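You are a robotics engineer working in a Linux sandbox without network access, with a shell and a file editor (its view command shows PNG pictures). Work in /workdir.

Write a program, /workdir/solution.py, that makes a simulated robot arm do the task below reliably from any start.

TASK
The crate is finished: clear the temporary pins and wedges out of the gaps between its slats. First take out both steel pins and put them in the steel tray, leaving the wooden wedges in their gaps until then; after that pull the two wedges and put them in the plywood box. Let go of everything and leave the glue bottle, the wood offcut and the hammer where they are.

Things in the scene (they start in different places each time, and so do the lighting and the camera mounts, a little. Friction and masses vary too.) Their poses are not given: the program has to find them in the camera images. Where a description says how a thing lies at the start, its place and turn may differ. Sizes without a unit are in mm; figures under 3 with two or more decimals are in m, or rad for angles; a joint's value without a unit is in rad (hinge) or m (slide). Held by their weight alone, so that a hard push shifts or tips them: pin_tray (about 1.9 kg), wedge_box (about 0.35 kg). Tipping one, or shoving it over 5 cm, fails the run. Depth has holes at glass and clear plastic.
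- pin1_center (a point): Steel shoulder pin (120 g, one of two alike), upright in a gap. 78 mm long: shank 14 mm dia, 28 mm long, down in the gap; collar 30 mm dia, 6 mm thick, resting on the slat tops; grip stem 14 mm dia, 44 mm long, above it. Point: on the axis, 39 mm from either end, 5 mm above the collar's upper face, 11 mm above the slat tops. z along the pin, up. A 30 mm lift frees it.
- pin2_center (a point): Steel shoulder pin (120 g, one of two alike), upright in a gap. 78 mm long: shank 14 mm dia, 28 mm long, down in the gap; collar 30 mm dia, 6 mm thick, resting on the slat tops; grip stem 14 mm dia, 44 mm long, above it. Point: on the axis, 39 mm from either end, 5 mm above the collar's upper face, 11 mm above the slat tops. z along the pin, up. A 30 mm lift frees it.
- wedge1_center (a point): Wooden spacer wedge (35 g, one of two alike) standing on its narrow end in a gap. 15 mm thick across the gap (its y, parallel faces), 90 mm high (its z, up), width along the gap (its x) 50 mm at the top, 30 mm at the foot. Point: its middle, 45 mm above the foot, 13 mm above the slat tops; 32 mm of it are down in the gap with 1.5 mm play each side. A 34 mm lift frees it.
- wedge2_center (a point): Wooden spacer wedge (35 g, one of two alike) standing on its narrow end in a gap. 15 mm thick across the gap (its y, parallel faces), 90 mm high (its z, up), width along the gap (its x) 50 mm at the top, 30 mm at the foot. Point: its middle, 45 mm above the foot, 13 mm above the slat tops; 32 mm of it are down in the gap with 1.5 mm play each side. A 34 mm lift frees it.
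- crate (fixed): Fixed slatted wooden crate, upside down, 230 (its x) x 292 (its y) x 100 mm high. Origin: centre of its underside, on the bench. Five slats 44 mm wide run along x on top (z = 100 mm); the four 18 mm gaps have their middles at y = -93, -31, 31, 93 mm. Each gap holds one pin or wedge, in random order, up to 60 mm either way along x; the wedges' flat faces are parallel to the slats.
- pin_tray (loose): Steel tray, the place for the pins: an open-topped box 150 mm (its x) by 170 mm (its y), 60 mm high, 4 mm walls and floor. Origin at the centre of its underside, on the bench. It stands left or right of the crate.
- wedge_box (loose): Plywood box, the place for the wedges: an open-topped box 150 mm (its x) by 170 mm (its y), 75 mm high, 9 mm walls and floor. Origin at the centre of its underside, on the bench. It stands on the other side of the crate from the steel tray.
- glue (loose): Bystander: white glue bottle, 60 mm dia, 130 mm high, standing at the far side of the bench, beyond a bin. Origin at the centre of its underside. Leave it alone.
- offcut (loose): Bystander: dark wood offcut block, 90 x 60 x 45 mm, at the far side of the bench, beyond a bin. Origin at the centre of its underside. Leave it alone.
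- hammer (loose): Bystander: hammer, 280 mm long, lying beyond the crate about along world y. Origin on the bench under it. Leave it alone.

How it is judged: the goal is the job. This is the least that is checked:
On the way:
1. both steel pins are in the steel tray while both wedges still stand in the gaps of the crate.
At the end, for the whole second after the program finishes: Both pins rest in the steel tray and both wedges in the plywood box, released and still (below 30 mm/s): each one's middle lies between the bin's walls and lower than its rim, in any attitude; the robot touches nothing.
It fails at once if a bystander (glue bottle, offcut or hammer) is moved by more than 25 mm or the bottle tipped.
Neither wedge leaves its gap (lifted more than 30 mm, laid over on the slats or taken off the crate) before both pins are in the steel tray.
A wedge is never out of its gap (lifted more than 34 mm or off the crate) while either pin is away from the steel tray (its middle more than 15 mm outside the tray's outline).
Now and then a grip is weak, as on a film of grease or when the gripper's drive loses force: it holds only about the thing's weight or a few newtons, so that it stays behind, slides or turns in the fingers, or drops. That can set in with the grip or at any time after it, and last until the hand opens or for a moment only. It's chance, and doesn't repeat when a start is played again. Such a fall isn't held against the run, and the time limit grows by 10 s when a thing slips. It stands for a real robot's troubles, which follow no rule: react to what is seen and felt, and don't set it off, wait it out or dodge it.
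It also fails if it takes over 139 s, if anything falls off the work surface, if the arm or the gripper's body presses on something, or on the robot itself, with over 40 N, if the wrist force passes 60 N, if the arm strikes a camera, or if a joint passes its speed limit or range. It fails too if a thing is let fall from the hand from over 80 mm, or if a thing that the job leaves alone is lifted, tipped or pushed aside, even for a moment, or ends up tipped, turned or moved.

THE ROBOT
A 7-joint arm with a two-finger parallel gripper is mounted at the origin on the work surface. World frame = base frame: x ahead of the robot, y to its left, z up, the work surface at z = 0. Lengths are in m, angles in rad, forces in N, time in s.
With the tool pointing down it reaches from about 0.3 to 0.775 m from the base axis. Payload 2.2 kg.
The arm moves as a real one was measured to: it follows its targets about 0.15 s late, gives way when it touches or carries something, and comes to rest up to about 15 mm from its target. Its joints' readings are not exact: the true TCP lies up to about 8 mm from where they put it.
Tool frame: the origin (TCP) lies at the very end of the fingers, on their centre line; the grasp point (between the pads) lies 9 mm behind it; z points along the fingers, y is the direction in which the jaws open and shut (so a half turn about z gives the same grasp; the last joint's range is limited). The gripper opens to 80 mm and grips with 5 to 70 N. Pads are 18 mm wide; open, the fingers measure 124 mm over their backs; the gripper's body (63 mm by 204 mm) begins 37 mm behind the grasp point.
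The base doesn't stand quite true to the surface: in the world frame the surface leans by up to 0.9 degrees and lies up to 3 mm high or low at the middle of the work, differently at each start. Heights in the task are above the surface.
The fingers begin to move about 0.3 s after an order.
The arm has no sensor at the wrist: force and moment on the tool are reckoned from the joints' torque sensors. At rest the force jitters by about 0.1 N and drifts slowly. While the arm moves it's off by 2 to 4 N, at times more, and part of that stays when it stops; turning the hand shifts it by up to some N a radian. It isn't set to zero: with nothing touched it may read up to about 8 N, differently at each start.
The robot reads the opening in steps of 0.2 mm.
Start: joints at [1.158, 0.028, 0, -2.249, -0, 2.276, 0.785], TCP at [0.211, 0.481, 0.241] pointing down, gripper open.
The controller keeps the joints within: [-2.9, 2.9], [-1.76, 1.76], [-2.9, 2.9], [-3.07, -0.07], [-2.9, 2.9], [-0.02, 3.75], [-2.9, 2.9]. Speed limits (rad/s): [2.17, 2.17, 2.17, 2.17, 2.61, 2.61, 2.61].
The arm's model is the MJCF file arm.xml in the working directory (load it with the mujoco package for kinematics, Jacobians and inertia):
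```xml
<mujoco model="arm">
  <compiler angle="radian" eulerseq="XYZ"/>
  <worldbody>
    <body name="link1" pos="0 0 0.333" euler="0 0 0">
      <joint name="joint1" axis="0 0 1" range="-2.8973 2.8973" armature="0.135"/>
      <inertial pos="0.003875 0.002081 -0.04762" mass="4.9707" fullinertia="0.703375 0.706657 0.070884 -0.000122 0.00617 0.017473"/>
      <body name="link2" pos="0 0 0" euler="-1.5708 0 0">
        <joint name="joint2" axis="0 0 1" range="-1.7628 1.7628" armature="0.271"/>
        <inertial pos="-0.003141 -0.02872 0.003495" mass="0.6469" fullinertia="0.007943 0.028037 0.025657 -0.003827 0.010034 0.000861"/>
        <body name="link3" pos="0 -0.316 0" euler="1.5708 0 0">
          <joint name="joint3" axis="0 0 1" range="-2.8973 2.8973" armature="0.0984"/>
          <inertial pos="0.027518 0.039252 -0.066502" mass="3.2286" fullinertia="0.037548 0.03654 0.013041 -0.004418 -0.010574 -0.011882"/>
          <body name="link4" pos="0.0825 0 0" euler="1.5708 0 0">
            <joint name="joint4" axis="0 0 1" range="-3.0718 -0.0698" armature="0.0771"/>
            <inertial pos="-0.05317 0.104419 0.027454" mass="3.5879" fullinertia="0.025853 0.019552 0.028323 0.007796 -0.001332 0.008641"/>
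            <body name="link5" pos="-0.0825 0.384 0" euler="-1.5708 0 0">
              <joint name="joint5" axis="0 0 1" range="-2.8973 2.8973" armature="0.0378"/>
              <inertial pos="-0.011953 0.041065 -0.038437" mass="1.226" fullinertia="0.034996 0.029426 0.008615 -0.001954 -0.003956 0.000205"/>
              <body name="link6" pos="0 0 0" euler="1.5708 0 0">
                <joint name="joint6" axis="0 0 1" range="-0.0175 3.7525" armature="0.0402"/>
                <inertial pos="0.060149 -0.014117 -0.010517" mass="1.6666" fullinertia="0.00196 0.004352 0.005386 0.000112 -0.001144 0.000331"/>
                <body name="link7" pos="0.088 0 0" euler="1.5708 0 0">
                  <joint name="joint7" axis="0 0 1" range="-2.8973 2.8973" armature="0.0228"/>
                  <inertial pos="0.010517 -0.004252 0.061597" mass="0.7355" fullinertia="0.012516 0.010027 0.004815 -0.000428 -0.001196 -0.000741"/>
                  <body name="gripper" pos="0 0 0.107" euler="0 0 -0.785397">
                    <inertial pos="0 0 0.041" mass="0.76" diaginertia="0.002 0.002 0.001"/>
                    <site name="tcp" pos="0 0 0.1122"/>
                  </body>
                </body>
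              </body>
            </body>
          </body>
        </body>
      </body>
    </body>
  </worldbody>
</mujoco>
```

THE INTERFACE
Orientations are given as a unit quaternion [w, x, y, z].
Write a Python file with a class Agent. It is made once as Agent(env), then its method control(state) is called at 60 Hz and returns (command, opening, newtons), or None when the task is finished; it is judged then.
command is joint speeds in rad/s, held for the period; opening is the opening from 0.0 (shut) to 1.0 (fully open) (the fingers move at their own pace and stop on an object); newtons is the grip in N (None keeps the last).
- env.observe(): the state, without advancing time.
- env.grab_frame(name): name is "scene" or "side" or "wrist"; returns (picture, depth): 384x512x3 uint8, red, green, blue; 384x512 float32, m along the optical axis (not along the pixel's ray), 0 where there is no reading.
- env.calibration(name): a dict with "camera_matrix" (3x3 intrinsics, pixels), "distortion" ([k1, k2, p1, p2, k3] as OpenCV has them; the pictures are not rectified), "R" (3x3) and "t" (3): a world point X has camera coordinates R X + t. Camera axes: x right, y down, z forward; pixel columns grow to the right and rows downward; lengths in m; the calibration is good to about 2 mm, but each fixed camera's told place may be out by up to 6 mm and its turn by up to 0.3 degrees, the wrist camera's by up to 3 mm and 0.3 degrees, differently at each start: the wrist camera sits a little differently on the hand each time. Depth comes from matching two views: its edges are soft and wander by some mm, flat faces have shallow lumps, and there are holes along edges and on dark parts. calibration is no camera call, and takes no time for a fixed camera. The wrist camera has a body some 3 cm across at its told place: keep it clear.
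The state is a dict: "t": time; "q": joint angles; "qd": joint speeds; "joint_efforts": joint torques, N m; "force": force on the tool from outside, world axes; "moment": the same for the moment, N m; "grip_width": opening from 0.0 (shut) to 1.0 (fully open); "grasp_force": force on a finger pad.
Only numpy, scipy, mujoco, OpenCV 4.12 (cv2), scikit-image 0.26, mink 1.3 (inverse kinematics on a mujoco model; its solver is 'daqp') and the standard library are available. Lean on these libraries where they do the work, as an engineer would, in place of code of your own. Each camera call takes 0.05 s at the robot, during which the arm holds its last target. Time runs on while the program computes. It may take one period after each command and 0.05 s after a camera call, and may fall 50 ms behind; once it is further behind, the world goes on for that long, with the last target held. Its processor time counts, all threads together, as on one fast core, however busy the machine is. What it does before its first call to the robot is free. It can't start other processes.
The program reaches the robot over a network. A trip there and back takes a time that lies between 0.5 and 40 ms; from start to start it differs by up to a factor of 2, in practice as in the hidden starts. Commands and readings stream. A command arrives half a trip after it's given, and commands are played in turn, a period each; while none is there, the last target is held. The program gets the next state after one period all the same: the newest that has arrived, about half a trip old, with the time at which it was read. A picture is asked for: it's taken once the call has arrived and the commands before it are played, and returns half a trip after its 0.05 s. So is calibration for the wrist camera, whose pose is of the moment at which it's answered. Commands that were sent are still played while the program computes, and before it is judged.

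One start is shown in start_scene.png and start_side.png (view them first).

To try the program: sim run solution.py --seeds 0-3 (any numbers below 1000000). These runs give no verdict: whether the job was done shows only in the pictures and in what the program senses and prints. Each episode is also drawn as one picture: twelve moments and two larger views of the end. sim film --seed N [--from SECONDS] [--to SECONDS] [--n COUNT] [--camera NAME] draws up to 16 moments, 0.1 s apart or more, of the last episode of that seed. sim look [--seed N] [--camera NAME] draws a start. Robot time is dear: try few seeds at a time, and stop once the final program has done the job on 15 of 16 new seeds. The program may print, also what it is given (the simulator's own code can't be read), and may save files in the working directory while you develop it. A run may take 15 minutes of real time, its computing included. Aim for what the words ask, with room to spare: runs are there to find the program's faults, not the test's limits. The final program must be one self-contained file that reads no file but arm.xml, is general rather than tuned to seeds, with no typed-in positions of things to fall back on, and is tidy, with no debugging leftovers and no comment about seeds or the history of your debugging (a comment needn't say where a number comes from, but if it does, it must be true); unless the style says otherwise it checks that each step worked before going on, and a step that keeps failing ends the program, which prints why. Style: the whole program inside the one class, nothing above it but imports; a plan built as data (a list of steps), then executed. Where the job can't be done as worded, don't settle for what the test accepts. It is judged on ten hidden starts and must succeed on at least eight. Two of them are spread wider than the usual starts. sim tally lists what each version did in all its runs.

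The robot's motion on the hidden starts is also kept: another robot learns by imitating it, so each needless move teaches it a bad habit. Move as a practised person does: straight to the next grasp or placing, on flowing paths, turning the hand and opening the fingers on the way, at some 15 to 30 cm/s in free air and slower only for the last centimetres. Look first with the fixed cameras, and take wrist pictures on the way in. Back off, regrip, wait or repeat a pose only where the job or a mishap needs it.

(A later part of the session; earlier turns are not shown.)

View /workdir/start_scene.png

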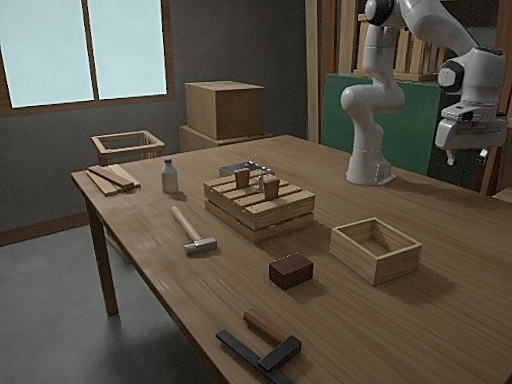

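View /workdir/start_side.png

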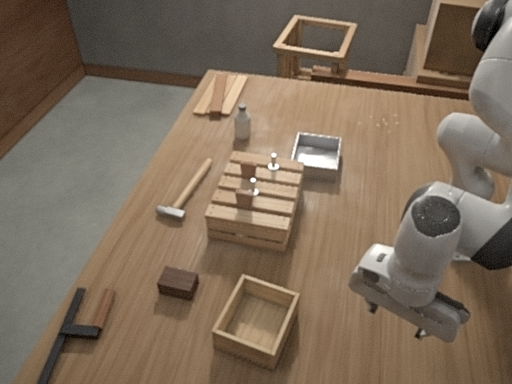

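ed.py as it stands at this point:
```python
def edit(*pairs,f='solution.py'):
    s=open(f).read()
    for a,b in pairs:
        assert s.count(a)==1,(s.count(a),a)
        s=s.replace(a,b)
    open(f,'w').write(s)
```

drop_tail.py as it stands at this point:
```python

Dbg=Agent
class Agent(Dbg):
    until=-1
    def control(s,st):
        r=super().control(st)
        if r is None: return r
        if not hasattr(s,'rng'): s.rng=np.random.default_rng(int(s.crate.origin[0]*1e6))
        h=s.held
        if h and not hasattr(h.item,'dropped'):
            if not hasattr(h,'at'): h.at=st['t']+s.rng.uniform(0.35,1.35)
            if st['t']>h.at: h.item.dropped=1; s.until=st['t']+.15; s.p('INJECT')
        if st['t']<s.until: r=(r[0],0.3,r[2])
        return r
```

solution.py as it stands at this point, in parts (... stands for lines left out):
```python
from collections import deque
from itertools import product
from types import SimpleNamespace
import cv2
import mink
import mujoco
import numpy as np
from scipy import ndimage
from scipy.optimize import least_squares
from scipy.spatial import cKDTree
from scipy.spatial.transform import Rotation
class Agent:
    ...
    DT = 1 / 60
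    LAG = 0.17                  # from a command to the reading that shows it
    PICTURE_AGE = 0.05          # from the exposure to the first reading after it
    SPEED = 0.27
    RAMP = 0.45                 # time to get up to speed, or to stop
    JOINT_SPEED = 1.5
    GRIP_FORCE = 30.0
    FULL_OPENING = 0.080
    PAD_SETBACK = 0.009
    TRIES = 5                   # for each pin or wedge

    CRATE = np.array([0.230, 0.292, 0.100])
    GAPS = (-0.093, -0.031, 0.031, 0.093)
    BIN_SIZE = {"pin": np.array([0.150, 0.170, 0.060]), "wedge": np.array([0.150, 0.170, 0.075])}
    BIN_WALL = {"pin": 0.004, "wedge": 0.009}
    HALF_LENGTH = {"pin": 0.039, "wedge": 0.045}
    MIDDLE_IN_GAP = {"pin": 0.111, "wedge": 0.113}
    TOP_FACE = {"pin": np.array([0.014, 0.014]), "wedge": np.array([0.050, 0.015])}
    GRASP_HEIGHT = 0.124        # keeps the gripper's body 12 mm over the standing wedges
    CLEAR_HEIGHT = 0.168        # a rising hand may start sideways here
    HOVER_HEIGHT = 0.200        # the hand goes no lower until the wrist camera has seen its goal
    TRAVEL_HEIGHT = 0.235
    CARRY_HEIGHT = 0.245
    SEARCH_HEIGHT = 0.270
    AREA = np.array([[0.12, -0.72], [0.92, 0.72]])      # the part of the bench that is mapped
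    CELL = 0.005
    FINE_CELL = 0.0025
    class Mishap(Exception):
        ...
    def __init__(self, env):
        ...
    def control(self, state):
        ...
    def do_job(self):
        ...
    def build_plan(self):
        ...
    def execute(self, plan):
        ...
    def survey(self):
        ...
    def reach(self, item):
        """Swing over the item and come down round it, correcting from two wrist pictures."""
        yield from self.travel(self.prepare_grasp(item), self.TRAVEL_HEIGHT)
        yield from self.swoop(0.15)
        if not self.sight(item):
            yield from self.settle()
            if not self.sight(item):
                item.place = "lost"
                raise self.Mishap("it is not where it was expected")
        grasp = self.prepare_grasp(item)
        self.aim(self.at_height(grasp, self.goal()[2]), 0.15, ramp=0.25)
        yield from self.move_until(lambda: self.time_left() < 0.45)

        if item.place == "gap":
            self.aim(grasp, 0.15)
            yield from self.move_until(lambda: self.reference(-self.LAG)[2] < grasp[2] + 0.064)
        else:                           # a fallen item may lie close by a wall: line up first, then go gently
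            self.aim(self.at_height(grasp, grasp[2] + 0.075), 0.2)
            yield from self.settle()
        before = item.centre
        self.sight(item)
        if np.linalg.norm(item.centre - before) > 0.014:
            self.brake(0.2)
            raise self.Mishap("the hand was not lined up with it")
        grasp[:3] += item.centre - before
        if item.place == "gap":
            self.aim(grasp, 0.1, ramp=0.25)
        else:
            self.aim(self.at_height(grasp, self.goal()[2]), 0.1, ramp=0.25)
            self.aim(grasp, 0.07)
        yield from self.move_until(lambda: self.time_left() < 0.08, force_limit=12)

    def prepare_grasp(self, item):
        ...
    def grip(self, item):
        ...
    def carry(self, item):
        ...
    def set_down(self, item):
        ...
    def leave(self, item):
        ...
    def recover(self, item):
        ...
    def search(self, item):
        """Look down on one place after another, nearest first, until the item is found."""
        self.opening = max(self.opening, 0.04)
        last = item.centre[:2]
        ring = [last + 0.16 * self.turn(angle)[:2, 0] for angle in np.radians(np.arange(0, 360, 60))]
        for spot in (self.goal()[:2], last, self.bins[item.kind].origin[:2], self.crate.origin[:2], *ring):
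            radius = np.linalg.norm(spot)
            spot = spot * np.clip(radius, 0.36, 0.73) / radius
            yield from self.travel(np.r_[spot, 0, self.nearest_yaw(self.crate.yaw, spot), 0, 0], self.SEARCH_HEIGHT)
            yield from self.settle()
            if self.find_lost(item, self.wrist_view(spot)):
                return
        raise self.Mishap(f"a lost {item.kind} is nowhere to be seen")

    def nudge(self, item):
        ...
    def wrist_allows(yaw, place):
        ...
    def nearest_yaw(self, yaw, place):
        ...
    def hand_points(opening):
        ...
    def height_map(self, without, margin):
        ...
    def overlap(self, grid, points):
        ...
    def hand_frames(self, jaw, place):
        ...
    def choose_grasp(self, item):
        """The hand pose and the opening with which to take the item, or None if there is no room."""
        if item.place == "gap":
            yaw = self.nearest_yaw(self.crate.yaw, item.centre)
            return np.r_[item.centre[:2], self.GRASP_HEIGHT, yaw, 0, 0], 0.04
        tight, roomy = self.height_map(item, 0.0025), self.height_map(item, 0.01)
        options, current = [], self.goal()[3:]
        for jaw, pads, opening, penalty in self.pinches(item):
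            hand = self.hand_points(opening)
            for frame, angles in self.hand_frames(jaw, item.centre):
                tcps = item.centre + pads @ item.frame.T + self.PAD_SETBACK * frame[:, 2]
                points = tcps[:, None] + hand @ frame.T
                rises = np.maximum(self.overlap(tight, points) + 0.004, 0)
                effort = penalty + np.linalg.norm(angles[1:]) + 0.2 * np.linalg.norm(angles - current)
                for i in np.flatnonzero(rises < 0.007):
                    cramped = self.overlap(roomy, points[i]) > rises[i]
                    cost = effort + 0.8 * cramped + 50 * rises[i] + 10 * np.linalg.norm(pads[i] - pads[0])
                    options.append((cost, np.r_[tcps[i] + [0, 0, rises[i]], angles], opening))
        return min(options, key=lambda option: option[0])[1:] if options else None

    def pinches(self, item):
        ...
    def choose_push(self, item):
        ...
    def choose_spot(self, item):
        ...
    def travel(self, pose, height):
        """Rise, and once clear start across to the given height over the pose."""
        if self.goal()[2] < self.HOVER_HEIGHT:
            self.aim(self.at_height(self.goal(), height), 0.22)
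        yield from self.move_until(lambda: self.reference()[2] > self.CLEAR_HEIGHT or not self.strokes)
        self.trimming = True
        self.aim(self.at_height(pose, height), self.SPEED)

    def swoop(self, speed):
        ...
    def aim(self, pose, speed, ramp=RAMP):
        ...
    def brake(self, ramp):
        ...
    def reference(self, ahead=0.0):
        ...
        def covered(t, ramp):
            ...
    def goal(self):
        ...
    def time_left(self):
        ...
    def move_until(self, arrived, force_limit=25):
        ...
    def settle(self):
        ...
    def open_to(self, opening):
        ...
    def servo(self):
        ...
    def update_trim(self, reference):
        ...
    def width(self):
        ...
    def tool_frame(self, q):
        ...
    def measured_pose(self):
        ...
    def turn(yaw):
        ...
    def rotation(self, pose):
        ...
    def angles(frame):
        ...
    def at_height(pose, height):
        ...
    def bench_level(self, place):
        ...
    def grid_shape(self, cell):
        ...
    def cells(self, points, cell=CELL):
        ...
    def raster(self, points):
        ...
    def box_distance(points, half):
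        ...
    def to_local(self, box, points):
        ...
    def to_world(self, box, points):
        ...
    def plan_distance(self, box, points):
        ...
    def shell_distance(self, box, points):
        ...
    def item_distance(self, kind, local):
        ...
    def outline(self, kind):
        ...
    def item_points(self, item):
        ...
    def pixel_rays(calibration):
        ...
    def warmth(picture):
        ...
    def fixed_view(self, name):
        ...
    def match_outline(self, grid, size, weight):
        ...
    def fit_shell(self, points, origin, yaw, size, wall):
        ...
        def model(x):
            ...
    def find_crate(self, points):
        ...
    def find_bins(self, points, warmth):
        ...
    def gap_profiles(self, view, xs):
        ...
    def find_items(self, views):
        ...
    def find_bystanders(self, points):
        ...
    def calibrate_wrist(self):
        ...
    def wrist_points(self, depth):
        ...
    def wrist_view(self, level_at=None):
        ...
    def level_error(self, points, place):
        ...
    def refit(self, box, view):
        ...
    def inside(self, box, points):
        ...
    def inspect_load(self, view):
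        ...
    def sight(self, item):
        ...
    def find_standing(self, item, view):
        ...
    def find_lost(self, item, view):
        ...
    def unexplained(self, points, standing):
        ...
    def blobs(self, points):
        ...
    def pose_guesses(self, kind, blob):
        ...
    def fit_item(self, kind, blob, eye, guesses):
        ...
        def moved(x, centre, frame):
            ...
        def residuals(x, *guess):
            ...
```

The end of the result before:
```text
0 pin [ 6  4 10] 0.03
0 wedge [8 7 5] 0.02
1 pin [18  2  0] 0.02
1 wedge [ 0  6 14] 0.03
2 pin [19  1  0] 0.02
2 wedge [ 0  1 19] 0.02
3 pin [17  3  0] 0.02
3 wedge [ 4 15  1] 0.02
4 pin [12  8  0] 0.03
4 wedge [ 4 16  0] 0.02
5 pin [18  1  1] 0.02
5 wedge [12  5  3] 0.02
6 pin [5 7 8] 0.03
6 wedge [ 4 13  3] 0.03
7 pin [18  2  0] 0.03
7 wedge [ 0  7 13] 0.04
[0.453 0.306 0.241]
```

```bash
cd /workdir; python - <<'E'
from ed import edit
edit((" or not self.strokes)",")"),
("""        self.opening = max(self.opening, 0.04)
        last""","        last"),
("""self.SEARCH_HEIGHT)
""","""self.SEARCH_HEIGHT)
            self.opening = self.OPENING
"""),
("yaw, 0, 0], 0.04\n","yaw, 0, 0], self.OPENING\n"),
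("    PAD_SETBACK","    OPENING = 0.040             # leaves the fingers' backs clear of the next gap's item\n    PAD_SETBACK"),
("""self.time_left() < 0.45)
""","""self.time_left() < 0.45)
        yield from self.open_to(self.opening)
"""))
edit(("    def control(s,st):","""    def choose_push(s,it):
        r=super().choose_push(it); s.p('     push',r and np.array(r)*1e3); return r
    def control(s,st):"""),f='dbg_tail.py')
E
rm data/r_*; cat solution.py dbg_tail.py drop_tail.py > drop.py; sim run drop.py --seeds 5-7 > log; cut -c1-190 log
```

```text
seed 5: ran (61.16 s, 0.98 s of it while the program computed)
  peaks (forces smoothed over 0.04 s; joint_speed as a share of its limit): {'wrist_N': 9.02, 'joint_speed': 0.49}
  printed:
    0.00 key 65_0 [(array([648.5,  -1.9]), -0.13), (array([395.5, 454. ]), -0.19), (array([ 358.2, -272.7]), -0.07)] eye [ 75.5 -24.4 -92.3] call 0.05
    4.88 pin gap  see1 [-13.5  -4.8   0. ] lvl -0.7 see1 [-0.3  0.   0. ] lvl -0.2 | err [ 0.1  0.4 -1.8 -2.6  3.6 -7.2] w 13.1 f 30 F [ 0.1 -0.5 -1.3]
    5.62 INJECT
    carry (pin) at 6.3 s: it slipped out of the fingers
    7.02      fit 614 [572.  122.2 119.6] on 1.00 span 79 [570.5 120.8 113.3] [ 2.5  9.5 -2.1]
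    7.02 find_lost True fallen [570.5 120.8 113.3] [ 2.5  9.5 -2.1] [-3.6 -1.2 -9.3]
    7.02      grasp [ 574.2  135.   104.  1316.7    0.     0. ] 0.04
    7.02      grasp [ 574.2  135.   104.  1316.7    0.     0. ] 0.04
    8.56      fit 716 [571.1 124.2 119.1] on 1.00 span 81 [570.2 120.3 113. ] [ 2.7  9.4 -2.1]
    8.56      grasp [ 574.2  134.4  104.  1294.6    0.     0. ] 0.04
    9.34      fit 1332 [570.3 126.2 119. ] on 1.00 span 81 [569.8 121.1 113.1] [ 2.5  9.5 -2. ]
    11.52 pin fallen  see1 [-0.3 -0.5 -0.3] lvl 0.3 see1 [-0.4  0.8  0.2] lvl 0.1 | err [-0.8 -0.  -0.2  1.8  2.7 -2.3] w 13.1 f 30 F [ 0.   0.1 -0.8]
    15.47    put hang 5.4 seen 0.0 n 0 spot [ 0. 33. 20.] yaw 1.38 err [-1.9 -0.8  1.3 -1.6  8.3 -8.1]
    20.00 pin gap  see1 [11.  -6.7  0. ] lvl 1.7 see1 [ 0.5 -0.4  0. ] lvl 0.0 | err [ 2.6  0.9 -1.1 -3.7  7.5 -4.8] w 13.1 f 30 F [ 0.6 -0.5 -1.4]
    20.83 INJECT
    carry (pin) at 21.5 s: it slipped out of the fingers
    22.23      fit 402 [588.9 287.3  19.3] on 0.98 span 84 [589.1 285.5  14. ] [-3.3  9.3 -1.7]
    22.23 find_lost True fallen [589.1 285.5  14. ] [-3.3  9.3 -1.7] [ 3.8 -0.3 -9.3]
    22.23      grasp [  581.8   305.9     4.  -1228.9    -0.     -0. ] 0.04
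    22.23      grasp [  581.8   305.9     4.  -1228.9    -0.     -0. ] 0.04
    23.54      fit 435 [588.9 285.8  19.3] on 1.00 span 82 [588.1 285.9  13. ] [-3.2  9.3 -1.8]
    23.54      grasp [  581.1   306.4     4.  -1237.7    -0.     -0. ] 0.04
    24.83      fit 1484 [589.  283.8  21.2] on 0.99 span 80 [586.2 289.2  13.3] [-3.4  9.2 -1.8]
    26.98 pin fallen  see1 [-1.   0.5 -1. ] lvl 0.2 see1 [-2.   3.2  0.3] lvl 0.8 | err [ 0.4  0.5  0.5  0.3  2.8 -5. ] w 13.1 f 30 F [-0.5  0.   0.8]
    30.83    put hang 4.9 seen 0.0 n 0 spot [ -0.  -33.   31.6] yaw -0.19 err [-1.9 -1.   0.8  2.4  6.  -5.4]
    35.15 wedge gap  see1 [ 3.  -6.4  0. ] lvl 0.8 see1 [ 0.4 -0.1  0. ] lvl 0.1 | err [ 0.2 -0.  -1.7  8.7  3.1 -5.2] w 14.9 f 30 F [ 0.1 -0.2 -0.7]
    36.18 INJECT
    carry (wedge) at 36.9 s: it slipped out of the fingers
    37.58      fit 473 [ 436.3 -154.    37.7] on 1.00 span 105 [ 432.1 -154.3   19.8] [ 8.8  3.5 -3.3]
    37.58 find_lost True fallen [ 432.1 -154.3   19.8] [ 8.8  3.5 -3.3] [-3.8  9.2 -0.3]
    37.58      grasp [ 471.5 -138.    19.4  399.2   88.9 -288. ] 0.04
    37.58      grasp [ 471.5 -138.    19.4  399.2   88.9 -288. ] 0.04
    38.38      fit 476 [ 437.3 -151.8   38.7] on 0.99 span 105 [ 431.7 -153.1   20.3] [ 8.7  3.8 -3.3]
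    38.38      grasp [ 470.8 -136.4   17.6  396.9  151.1 -261.8] 0.04
    39.60      fit 1143 [ 451.4 -142.4   36.3] on 1.00 span 63 [ 430.8 -152.2   21.1] [ 8.8  3.6 -3.2]
    41.73 wedge fallen  see1 [-0.4  1.2  0.5] lvl -0.2 see1 [-0.9  1.   0.8] lvl 0.4 | err [ 1.1 -0.4 -0.1 -0.1 -3.1 -4. ] w 14.9 f 30 F [-0.3  0.3 -0.3]
    45.30    put hang 31.4 seen 10.5 n 9 spot [11.   0.  40.4] yaw 0.67 err [-1.7  0.2  0.9  7.6 -9.  -1.8]
    49.33 wedge gap  see1 [ 0.6 -8.2  0. ] lvl 2.0 see1 [1.  1.5 0. ] lvl 0.6 | err [ 1.8  0.  -1.2 -1.  -2.4 -6.8] w 14.9 f 30 F [-0.3 -0.4 -0.6]
    50.17 INJECT
    carry (wedge) at 50.8 s: it slipped out of the fingers
    51.58      fit 1176 [ 438.9 -160.4   14.1] on 1.00 span 107 [ 439.6 -159.6    7.3] [-9.9 -1.4  0. ]
    51.58 find_lost True fallen [ 439.6 -159.6    7.3] [-9.9 -1.4  0. ] [ 0.  -0.1 10. ]
    51.58      push [[ 372.2 -158.     5.  1421.3    0.    -0. ]
     [ 428.6 -166.5    5.  1421.3    0.    -0. ]]
    nudge (wedge) at 56.6 s: the hand met something
    59.55      fit 1385 [ 475.7 -167.5   14.9] on 1.00 span 111 [ 477.9 -166.     7.8] [-9.3 -3.6  0. ]
    59.55 find_lost True fallen [ 477.9 -166.     7.8] [-9.3 -3.6  0. ] [ -0.  -0. -10.]
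    59.55      push None
    Giving up: a wedge has fallen where the fingers cannot get at it.
seed 6: ran (7.72 s, 0.44 s of it while the program computed)
  peaks (forces smoothed over 0.04 s; joint_speed as a share of its limit): {'wrist_N': 2.85, 'joint_speed': 0.26}
  printed:
    0.00 key 60_6 [(array([601.8,  56.3]), -0.07), (array([513.5, 369.5]), -0.06), (array([ 531.2, -320.8]), 0.16)] eye [ 77.3 -24.2 -92.3] call 0.05
    4.24 pin gap  see1 [ 4.  -4.3  0. ] lvl 3.6 see1 [ 0.  -0.7  0. ] lvl -0.4 | err [ 1.3  0.4 -1.6 -1.   2.4 -4.8] w 13.1 f 30 F [ 0.7 -0.8 -1.6]
    4.84 INJECT
    carry (pin) at 5.5 s: it slipped out of the fingers
    6.26      fit 314 [516.2 221.9  18.4] on 1.00 span 81 [514.3 219.9  13. ] [ 9.8  1.5 -1.7]
    6.26 find_lost True fallen [514.3 219.9  13. ] [ 9.8  1.5 -1.7] [0.3 6.4 7.7]
    6.26      push None
    Giving up: a pin has fallen where the fingers cannot get at it.
seed 7: stopped at 70.83 s: the program stopped with an error, or used up its computing time (70.83 s, 0.88 s of it while the program computed)
  peaks (forces smoothed over 0.04 s; joint_speed as a share of its limit): {'wrist_N': 6.8, 'joint_speed': 0.56}
  printed:
    Traceback (most recent call last):
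      File "/workdir/drop.py", line 999, in control
        r=super().control(st)
      File "/workdir/drop.py", line 992, in control
        if r is None: pickle.dump(dict(L=s.L,pics=s.env.pics,cal=s.env.cal,views=s.views,crate=s.crate,bins=s.bins,items=s.items,by=s.bystanders),open('data/r_%s.pkl'%s.key,'wb'))
                      ~~~~~~~~~~~^^^^^^^^^^^^^^^^^^^^^^^^^^^^^^^^^^^^^^^^^^^^^^^^^^^^^^^^^^^^^^^^^^^^^^^^^^^^^^^^^^^^^^^^^^^^^^^^^^^^^^^^^^^^^^^^^^^^^^^^^^^^^^^^^^^^^^^^^^^^^^^^^^
    OSError: [Errno 27] File too large
    0.00 key 51_6 [(array([514.2,  64.2]), -0.15), (array([ 476.1, -398. ]), 0.11), (array([523.3, 338.7]), -0.08)] eye [ 77.3 -22.3 -92.3] call 0.05
    4.08 pin gap  see1 [ 2.3 -4.4  0. ] lvl 3.1 see1 [ 0.5 -0.8  0. ] lvl -0.0 | err [ 0.5 -0.4 -1.4  2.6 -3.5 -6.8] w 13.1 f 30 F [-0.2  0.  -1.8]
    5.03 INJECT
    carry (pin) at 5.7 s: it slipped out of the fingers
    6.45      fit 662 [498.7 -44.4 130.6] on 0.67 span 65 [496.8 -38.8 133.7] [-6.1  1.2  7.8]
    6.45      fit 405 [ 486.6 -268.    19. ] on 0.99 span 87 [ 485.2 -269.3   13.2] [-0.  -9.9 -1.6]
    6.45 find_lost True fallen [ 485.2 -269.3   13.2] [-0.  -9.9 -1.6] [-1.4  1.6 -9.8]
    6.45      grasp [  485.3  -244.6     8.2 -1574.6     0.     -0. ] 0.04
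    6.45      grasp [  485.3  -244.6     8.2 -1574.6     0.     -0. ] 0.04
    8.02      fit 414 [ 484.7 -270.9   18.5] on 0.99 span 86 [ 483.9 -268.7   12.9] [-0.1 -9.8 -1.8]
    8.02      grasp [  484.3  -244.1     8.3 -1585.1     0.     -0. ] 0.04
    9.29      fit 1403 [ 486.  -268.3   19.7] on 1.00 span 81 [ 485.6 -263.2   13.6] [ 0.1 -9.8 -1.8]
    11.44 pin fallen  see1 [-1.3  0.5 -0.3] lvl 0.2 see1 [1.7 5.5 0.8] lvl 0.1 | err [ 0.6 -0.5  0.7 -2.3 -0.  -5.2] w 13.1 f 30 F [ 0.5 -1.1  0. ]
    15.07    put hang 10.1 seen 0.0 n 0 spot [ 0.  0. 20.] yaw -1.45 err [ -2.2   0.5   0.9  -0.3  -7.  -10.1]
    19.45 pin gap  see1 [ 0.9 -6.5  0. ] lvl -0.0 see1 [0.7 0.1 0. ] lvl 0.3 | err [ 0.2 -0.2 -0.7  3.3 -2.5 -7.3] w 13.1 f 30 F [ 0.1  0.5 -1.9]
    20.65 INJECT
    carry (pin) at 21.3 s: it slipped out of the fingers
    22.15      fit 342 [ 473.1 -279.1   18.7] on 0.98 span 80 [ 470.9 -278.1   12.8] [-3.3 -9.3 -1.6]
    22.15 find_lost True fallen [ 470.9 -278.1   12.8] [-3.3 -9.3 -1.6] [ 4.3 -3.   8.5]
    22.15      grasp [  479.2  -254.8     7.8 -1660.7     0.     -0. ] 0.05
    22.15      grasp [  479.2  -254.8     7.8 -1660.7     0.     -0. ] 0.05
    23.73      fit 399 [ 472.9 -279.2   18.3] on 1.00 span 80 [ 472.  -276.8   12.8] [-3.3 -9.3 -1.8]
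    23.73      grasp [  480.3  -253.7     8.4 -1664.3     0.     -0. ] 0.05
    25.00      fit 1391 [ 474.4 -276.7   19.5] on 1.00 span 83 [ 474.3 -273.    13.4] [-3.3 -9.3 -1.7]
    27.27 pin fallen  see1 [ 1.1  1.3 -0. ] lvl -0.3 see1 [2.4 3.8 0.5] lvl -0.1 | err [ 0.6 -0.5  0.5  0.2 -3.  -3.7] w 13.6 f 29 F [ 0.5 -0.3  0.3]
    30.74    put hang 9.7 seen 0.0 n 1 spot [-22.  44.  20.] yaw -1.45 err [-2.3 -0.2  0.6  2.9 -5.9 -9.2]
    34.76 wedge gap  see1 [-0.1 -8.4  0. ] lvl 0.2 see1 [1.1 1.9 0. ] lvl 0.2 | err [ 0.4 -0.2 -0.2  3.4 -2.3 -7.7] w 14.9 f 30 F [-0.6 -0.1 -0.4]
    35.12 INJECT
    carry (wedge) at 35.8 s: it slipped out of the fingers
    36.52 find_lost False lost [509.1  25.9 246.3] [ 0.  0. 10.] [1.5 9.9 0. ]
    37.51      fit 749 [ 498.5 -157.3   14.8] on 0.99 span 89 [ 495.1 -159.2    7.5] [-9.2 -4.  -0.2]
    37.51 find_lost True fallen [ 495.1 -159.2    7.5] [-9.2 -4.  -0.2] [  0.2   0.2 -10. ]
    37.51      grasp [  491.4  -160.8     4.4 -1980.8     3.3     7.5] 0.08
    37.51      grasp [  491.4  -160.8     4.4 -1980.8     3.3     7.5] 0.08
    39.36      fit 1462 [ 501.9 -151.8   14.8] on 1.00 span 120 [ 505.1 -147.7    7.7] [-7.9 -6.2 -0.2]
    39.36      grasp [  486.3  -162.5     4.6 -1974.7    -4.3   -10. ] 0.08
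    40.64      fit 4065 [ 500.2 -150.4   15. ] on 1.00 span 118 [ 506.2 -143.9    7.7] [-7.7 -6.4 -0.1]
    42.79 wedge fallen  see1 [10.  11.6  0.2] lvl -0.3 see1 [1.1 3.8 0. ] lvl 0.3 | err [ 0.7 -0.3  0.5 -3.4 -1.2 -4.6] w 55.3 f 28 F [-0.5 -0.1 -0.1]
    47.56    put hang 5.7 seen 0.0 n 1 spot [ 0.  0. 35.] yaw -0.87 err [ -3.1  -1.2   1.5   1.9   4.7 -10.5]
    50.92 wedge gap  see1 [2.3 3.4 0. ] lvl -0.4 see1 [-1. -0.  0.] lvl 0.1 | err [ 0.3  0.2  0.1  2.4  5.3 -8.1] w 14.9 f 30 F [-0.3  0.4 -0.1]
    51.55 INJECT
    set_down (wedge) at 52.2 s: it slipped out of the fingers
    53.17      fit 722 [545.  219.7  70.5] on 1.00 span 94 [544.7 215.5  44.1] [ 0.  -0.1 10. ]
    53.17 find_lost True fallen [544.7 215.5  44.1] [ 0.  -0.1 10. ] [-1.4 -9.9 -0.1]
    53.17      grasp [ 544.9  215.3   69.1 1432.3    0.8    5.6] 0.07
    53.17      grasp [ 544.9  215.3   69.1 1432.3    0.8    5.6] 0.07
    54.81      fit 844 [543.  219.5  71.9] on 1.00 span 97 [544.  215.4  44.7] [-0.2 -0.1 10. ]
    reach (wedge) at 54.8 s: there is no room for the hand where it lies
    54.81      push [[ 499.8  222.6   63.  1419.2    0.    -0. ]
     [ 556.1  214.    63.  1419.2    0.    -0. ]]
    nudge (wedge) at 57.4 s: the hand met something
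    60.03      fit 1332 [522.4 345.5  24.1] on 1.00 span 110 [520.6 351.1  17.3] [ 2.1 -9.8  0. ]
    60.03 find_lost False lost [544.  215.4  44.7] [-0.2 -0.1 10. ] [-1.2 -9.9 -0.1]
    60.93      fit 1173 [522.9 344.7  23.2] on 1.00 span 108 [521.  350.7  16.2] [ 2.7 -9.6  0. ]
    60.93 find_lost False lost [544.  215.4  44.7] [-0.2 -0.1 10. ] [-1.2 -9.9 -0.1]
    62.03      fit 880 [546.6 220.6  74. ] on 1.00 span 98 [548.  216.3  44.4] [-0.2 -0.1 10. ]
    62.03 find_lost True fallen [548.  216.3  44.4] [-0.2 -0.1 10. ] [-1.6 -9.9 -0.1]
    62.03      grasp [ 547.6  215.9   69.4 1407.9   -2.2  -13.4] 0.07
    62.03      grasp [ 547.6  215.9   69.4 1407.9   -2.2  -13.4] 0.07
    63.70      fit 831 [546.2 220.4  72.2] on 1.00 span 93 [547.2 216.2  44.9] [-0.2 -0.1 10. ]
    63.70      grasp [ 546.8  215.7   69.9 1424.7   -2.1  -14.6] 0.07
    64.65      fit 2142 [544.2 222.8  74.9] on 1.00 span 85 [545.2 218.3  44.6] [-0. -0. 10.]
    66.78 wedge fallen  see1 [-0.7 -0.1  0.6] lvl -1.2 see1 [-0.8 -0.1  0.5] lvl -0.4 see1 [-2.   2.1 -0.3] lvl 0.3 | err [-0.6 -0.6 -0.1  5.4  1.8 -3.3] w 48.0 f 30 F [ 0.1  0.4 -0.7]
    69.49    put hang 70.1 seen 65.1 n 1942 spot [ 22.  -44.   79.1] yaw 1.49 err [-0.1 -0.4  0.6 -0.3  6.3 -4.3]
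    Done: both pins are in the steel tray and both wedges in the plywood box.
seed 5 drawn, picture: /workdir/pics/film_20_5.png
seed 6 drawn, picture: /workdir/pics/film_20_6.png
seed 7 drawn, picture: /workdir/pics/film_20_7.png
3 run
```

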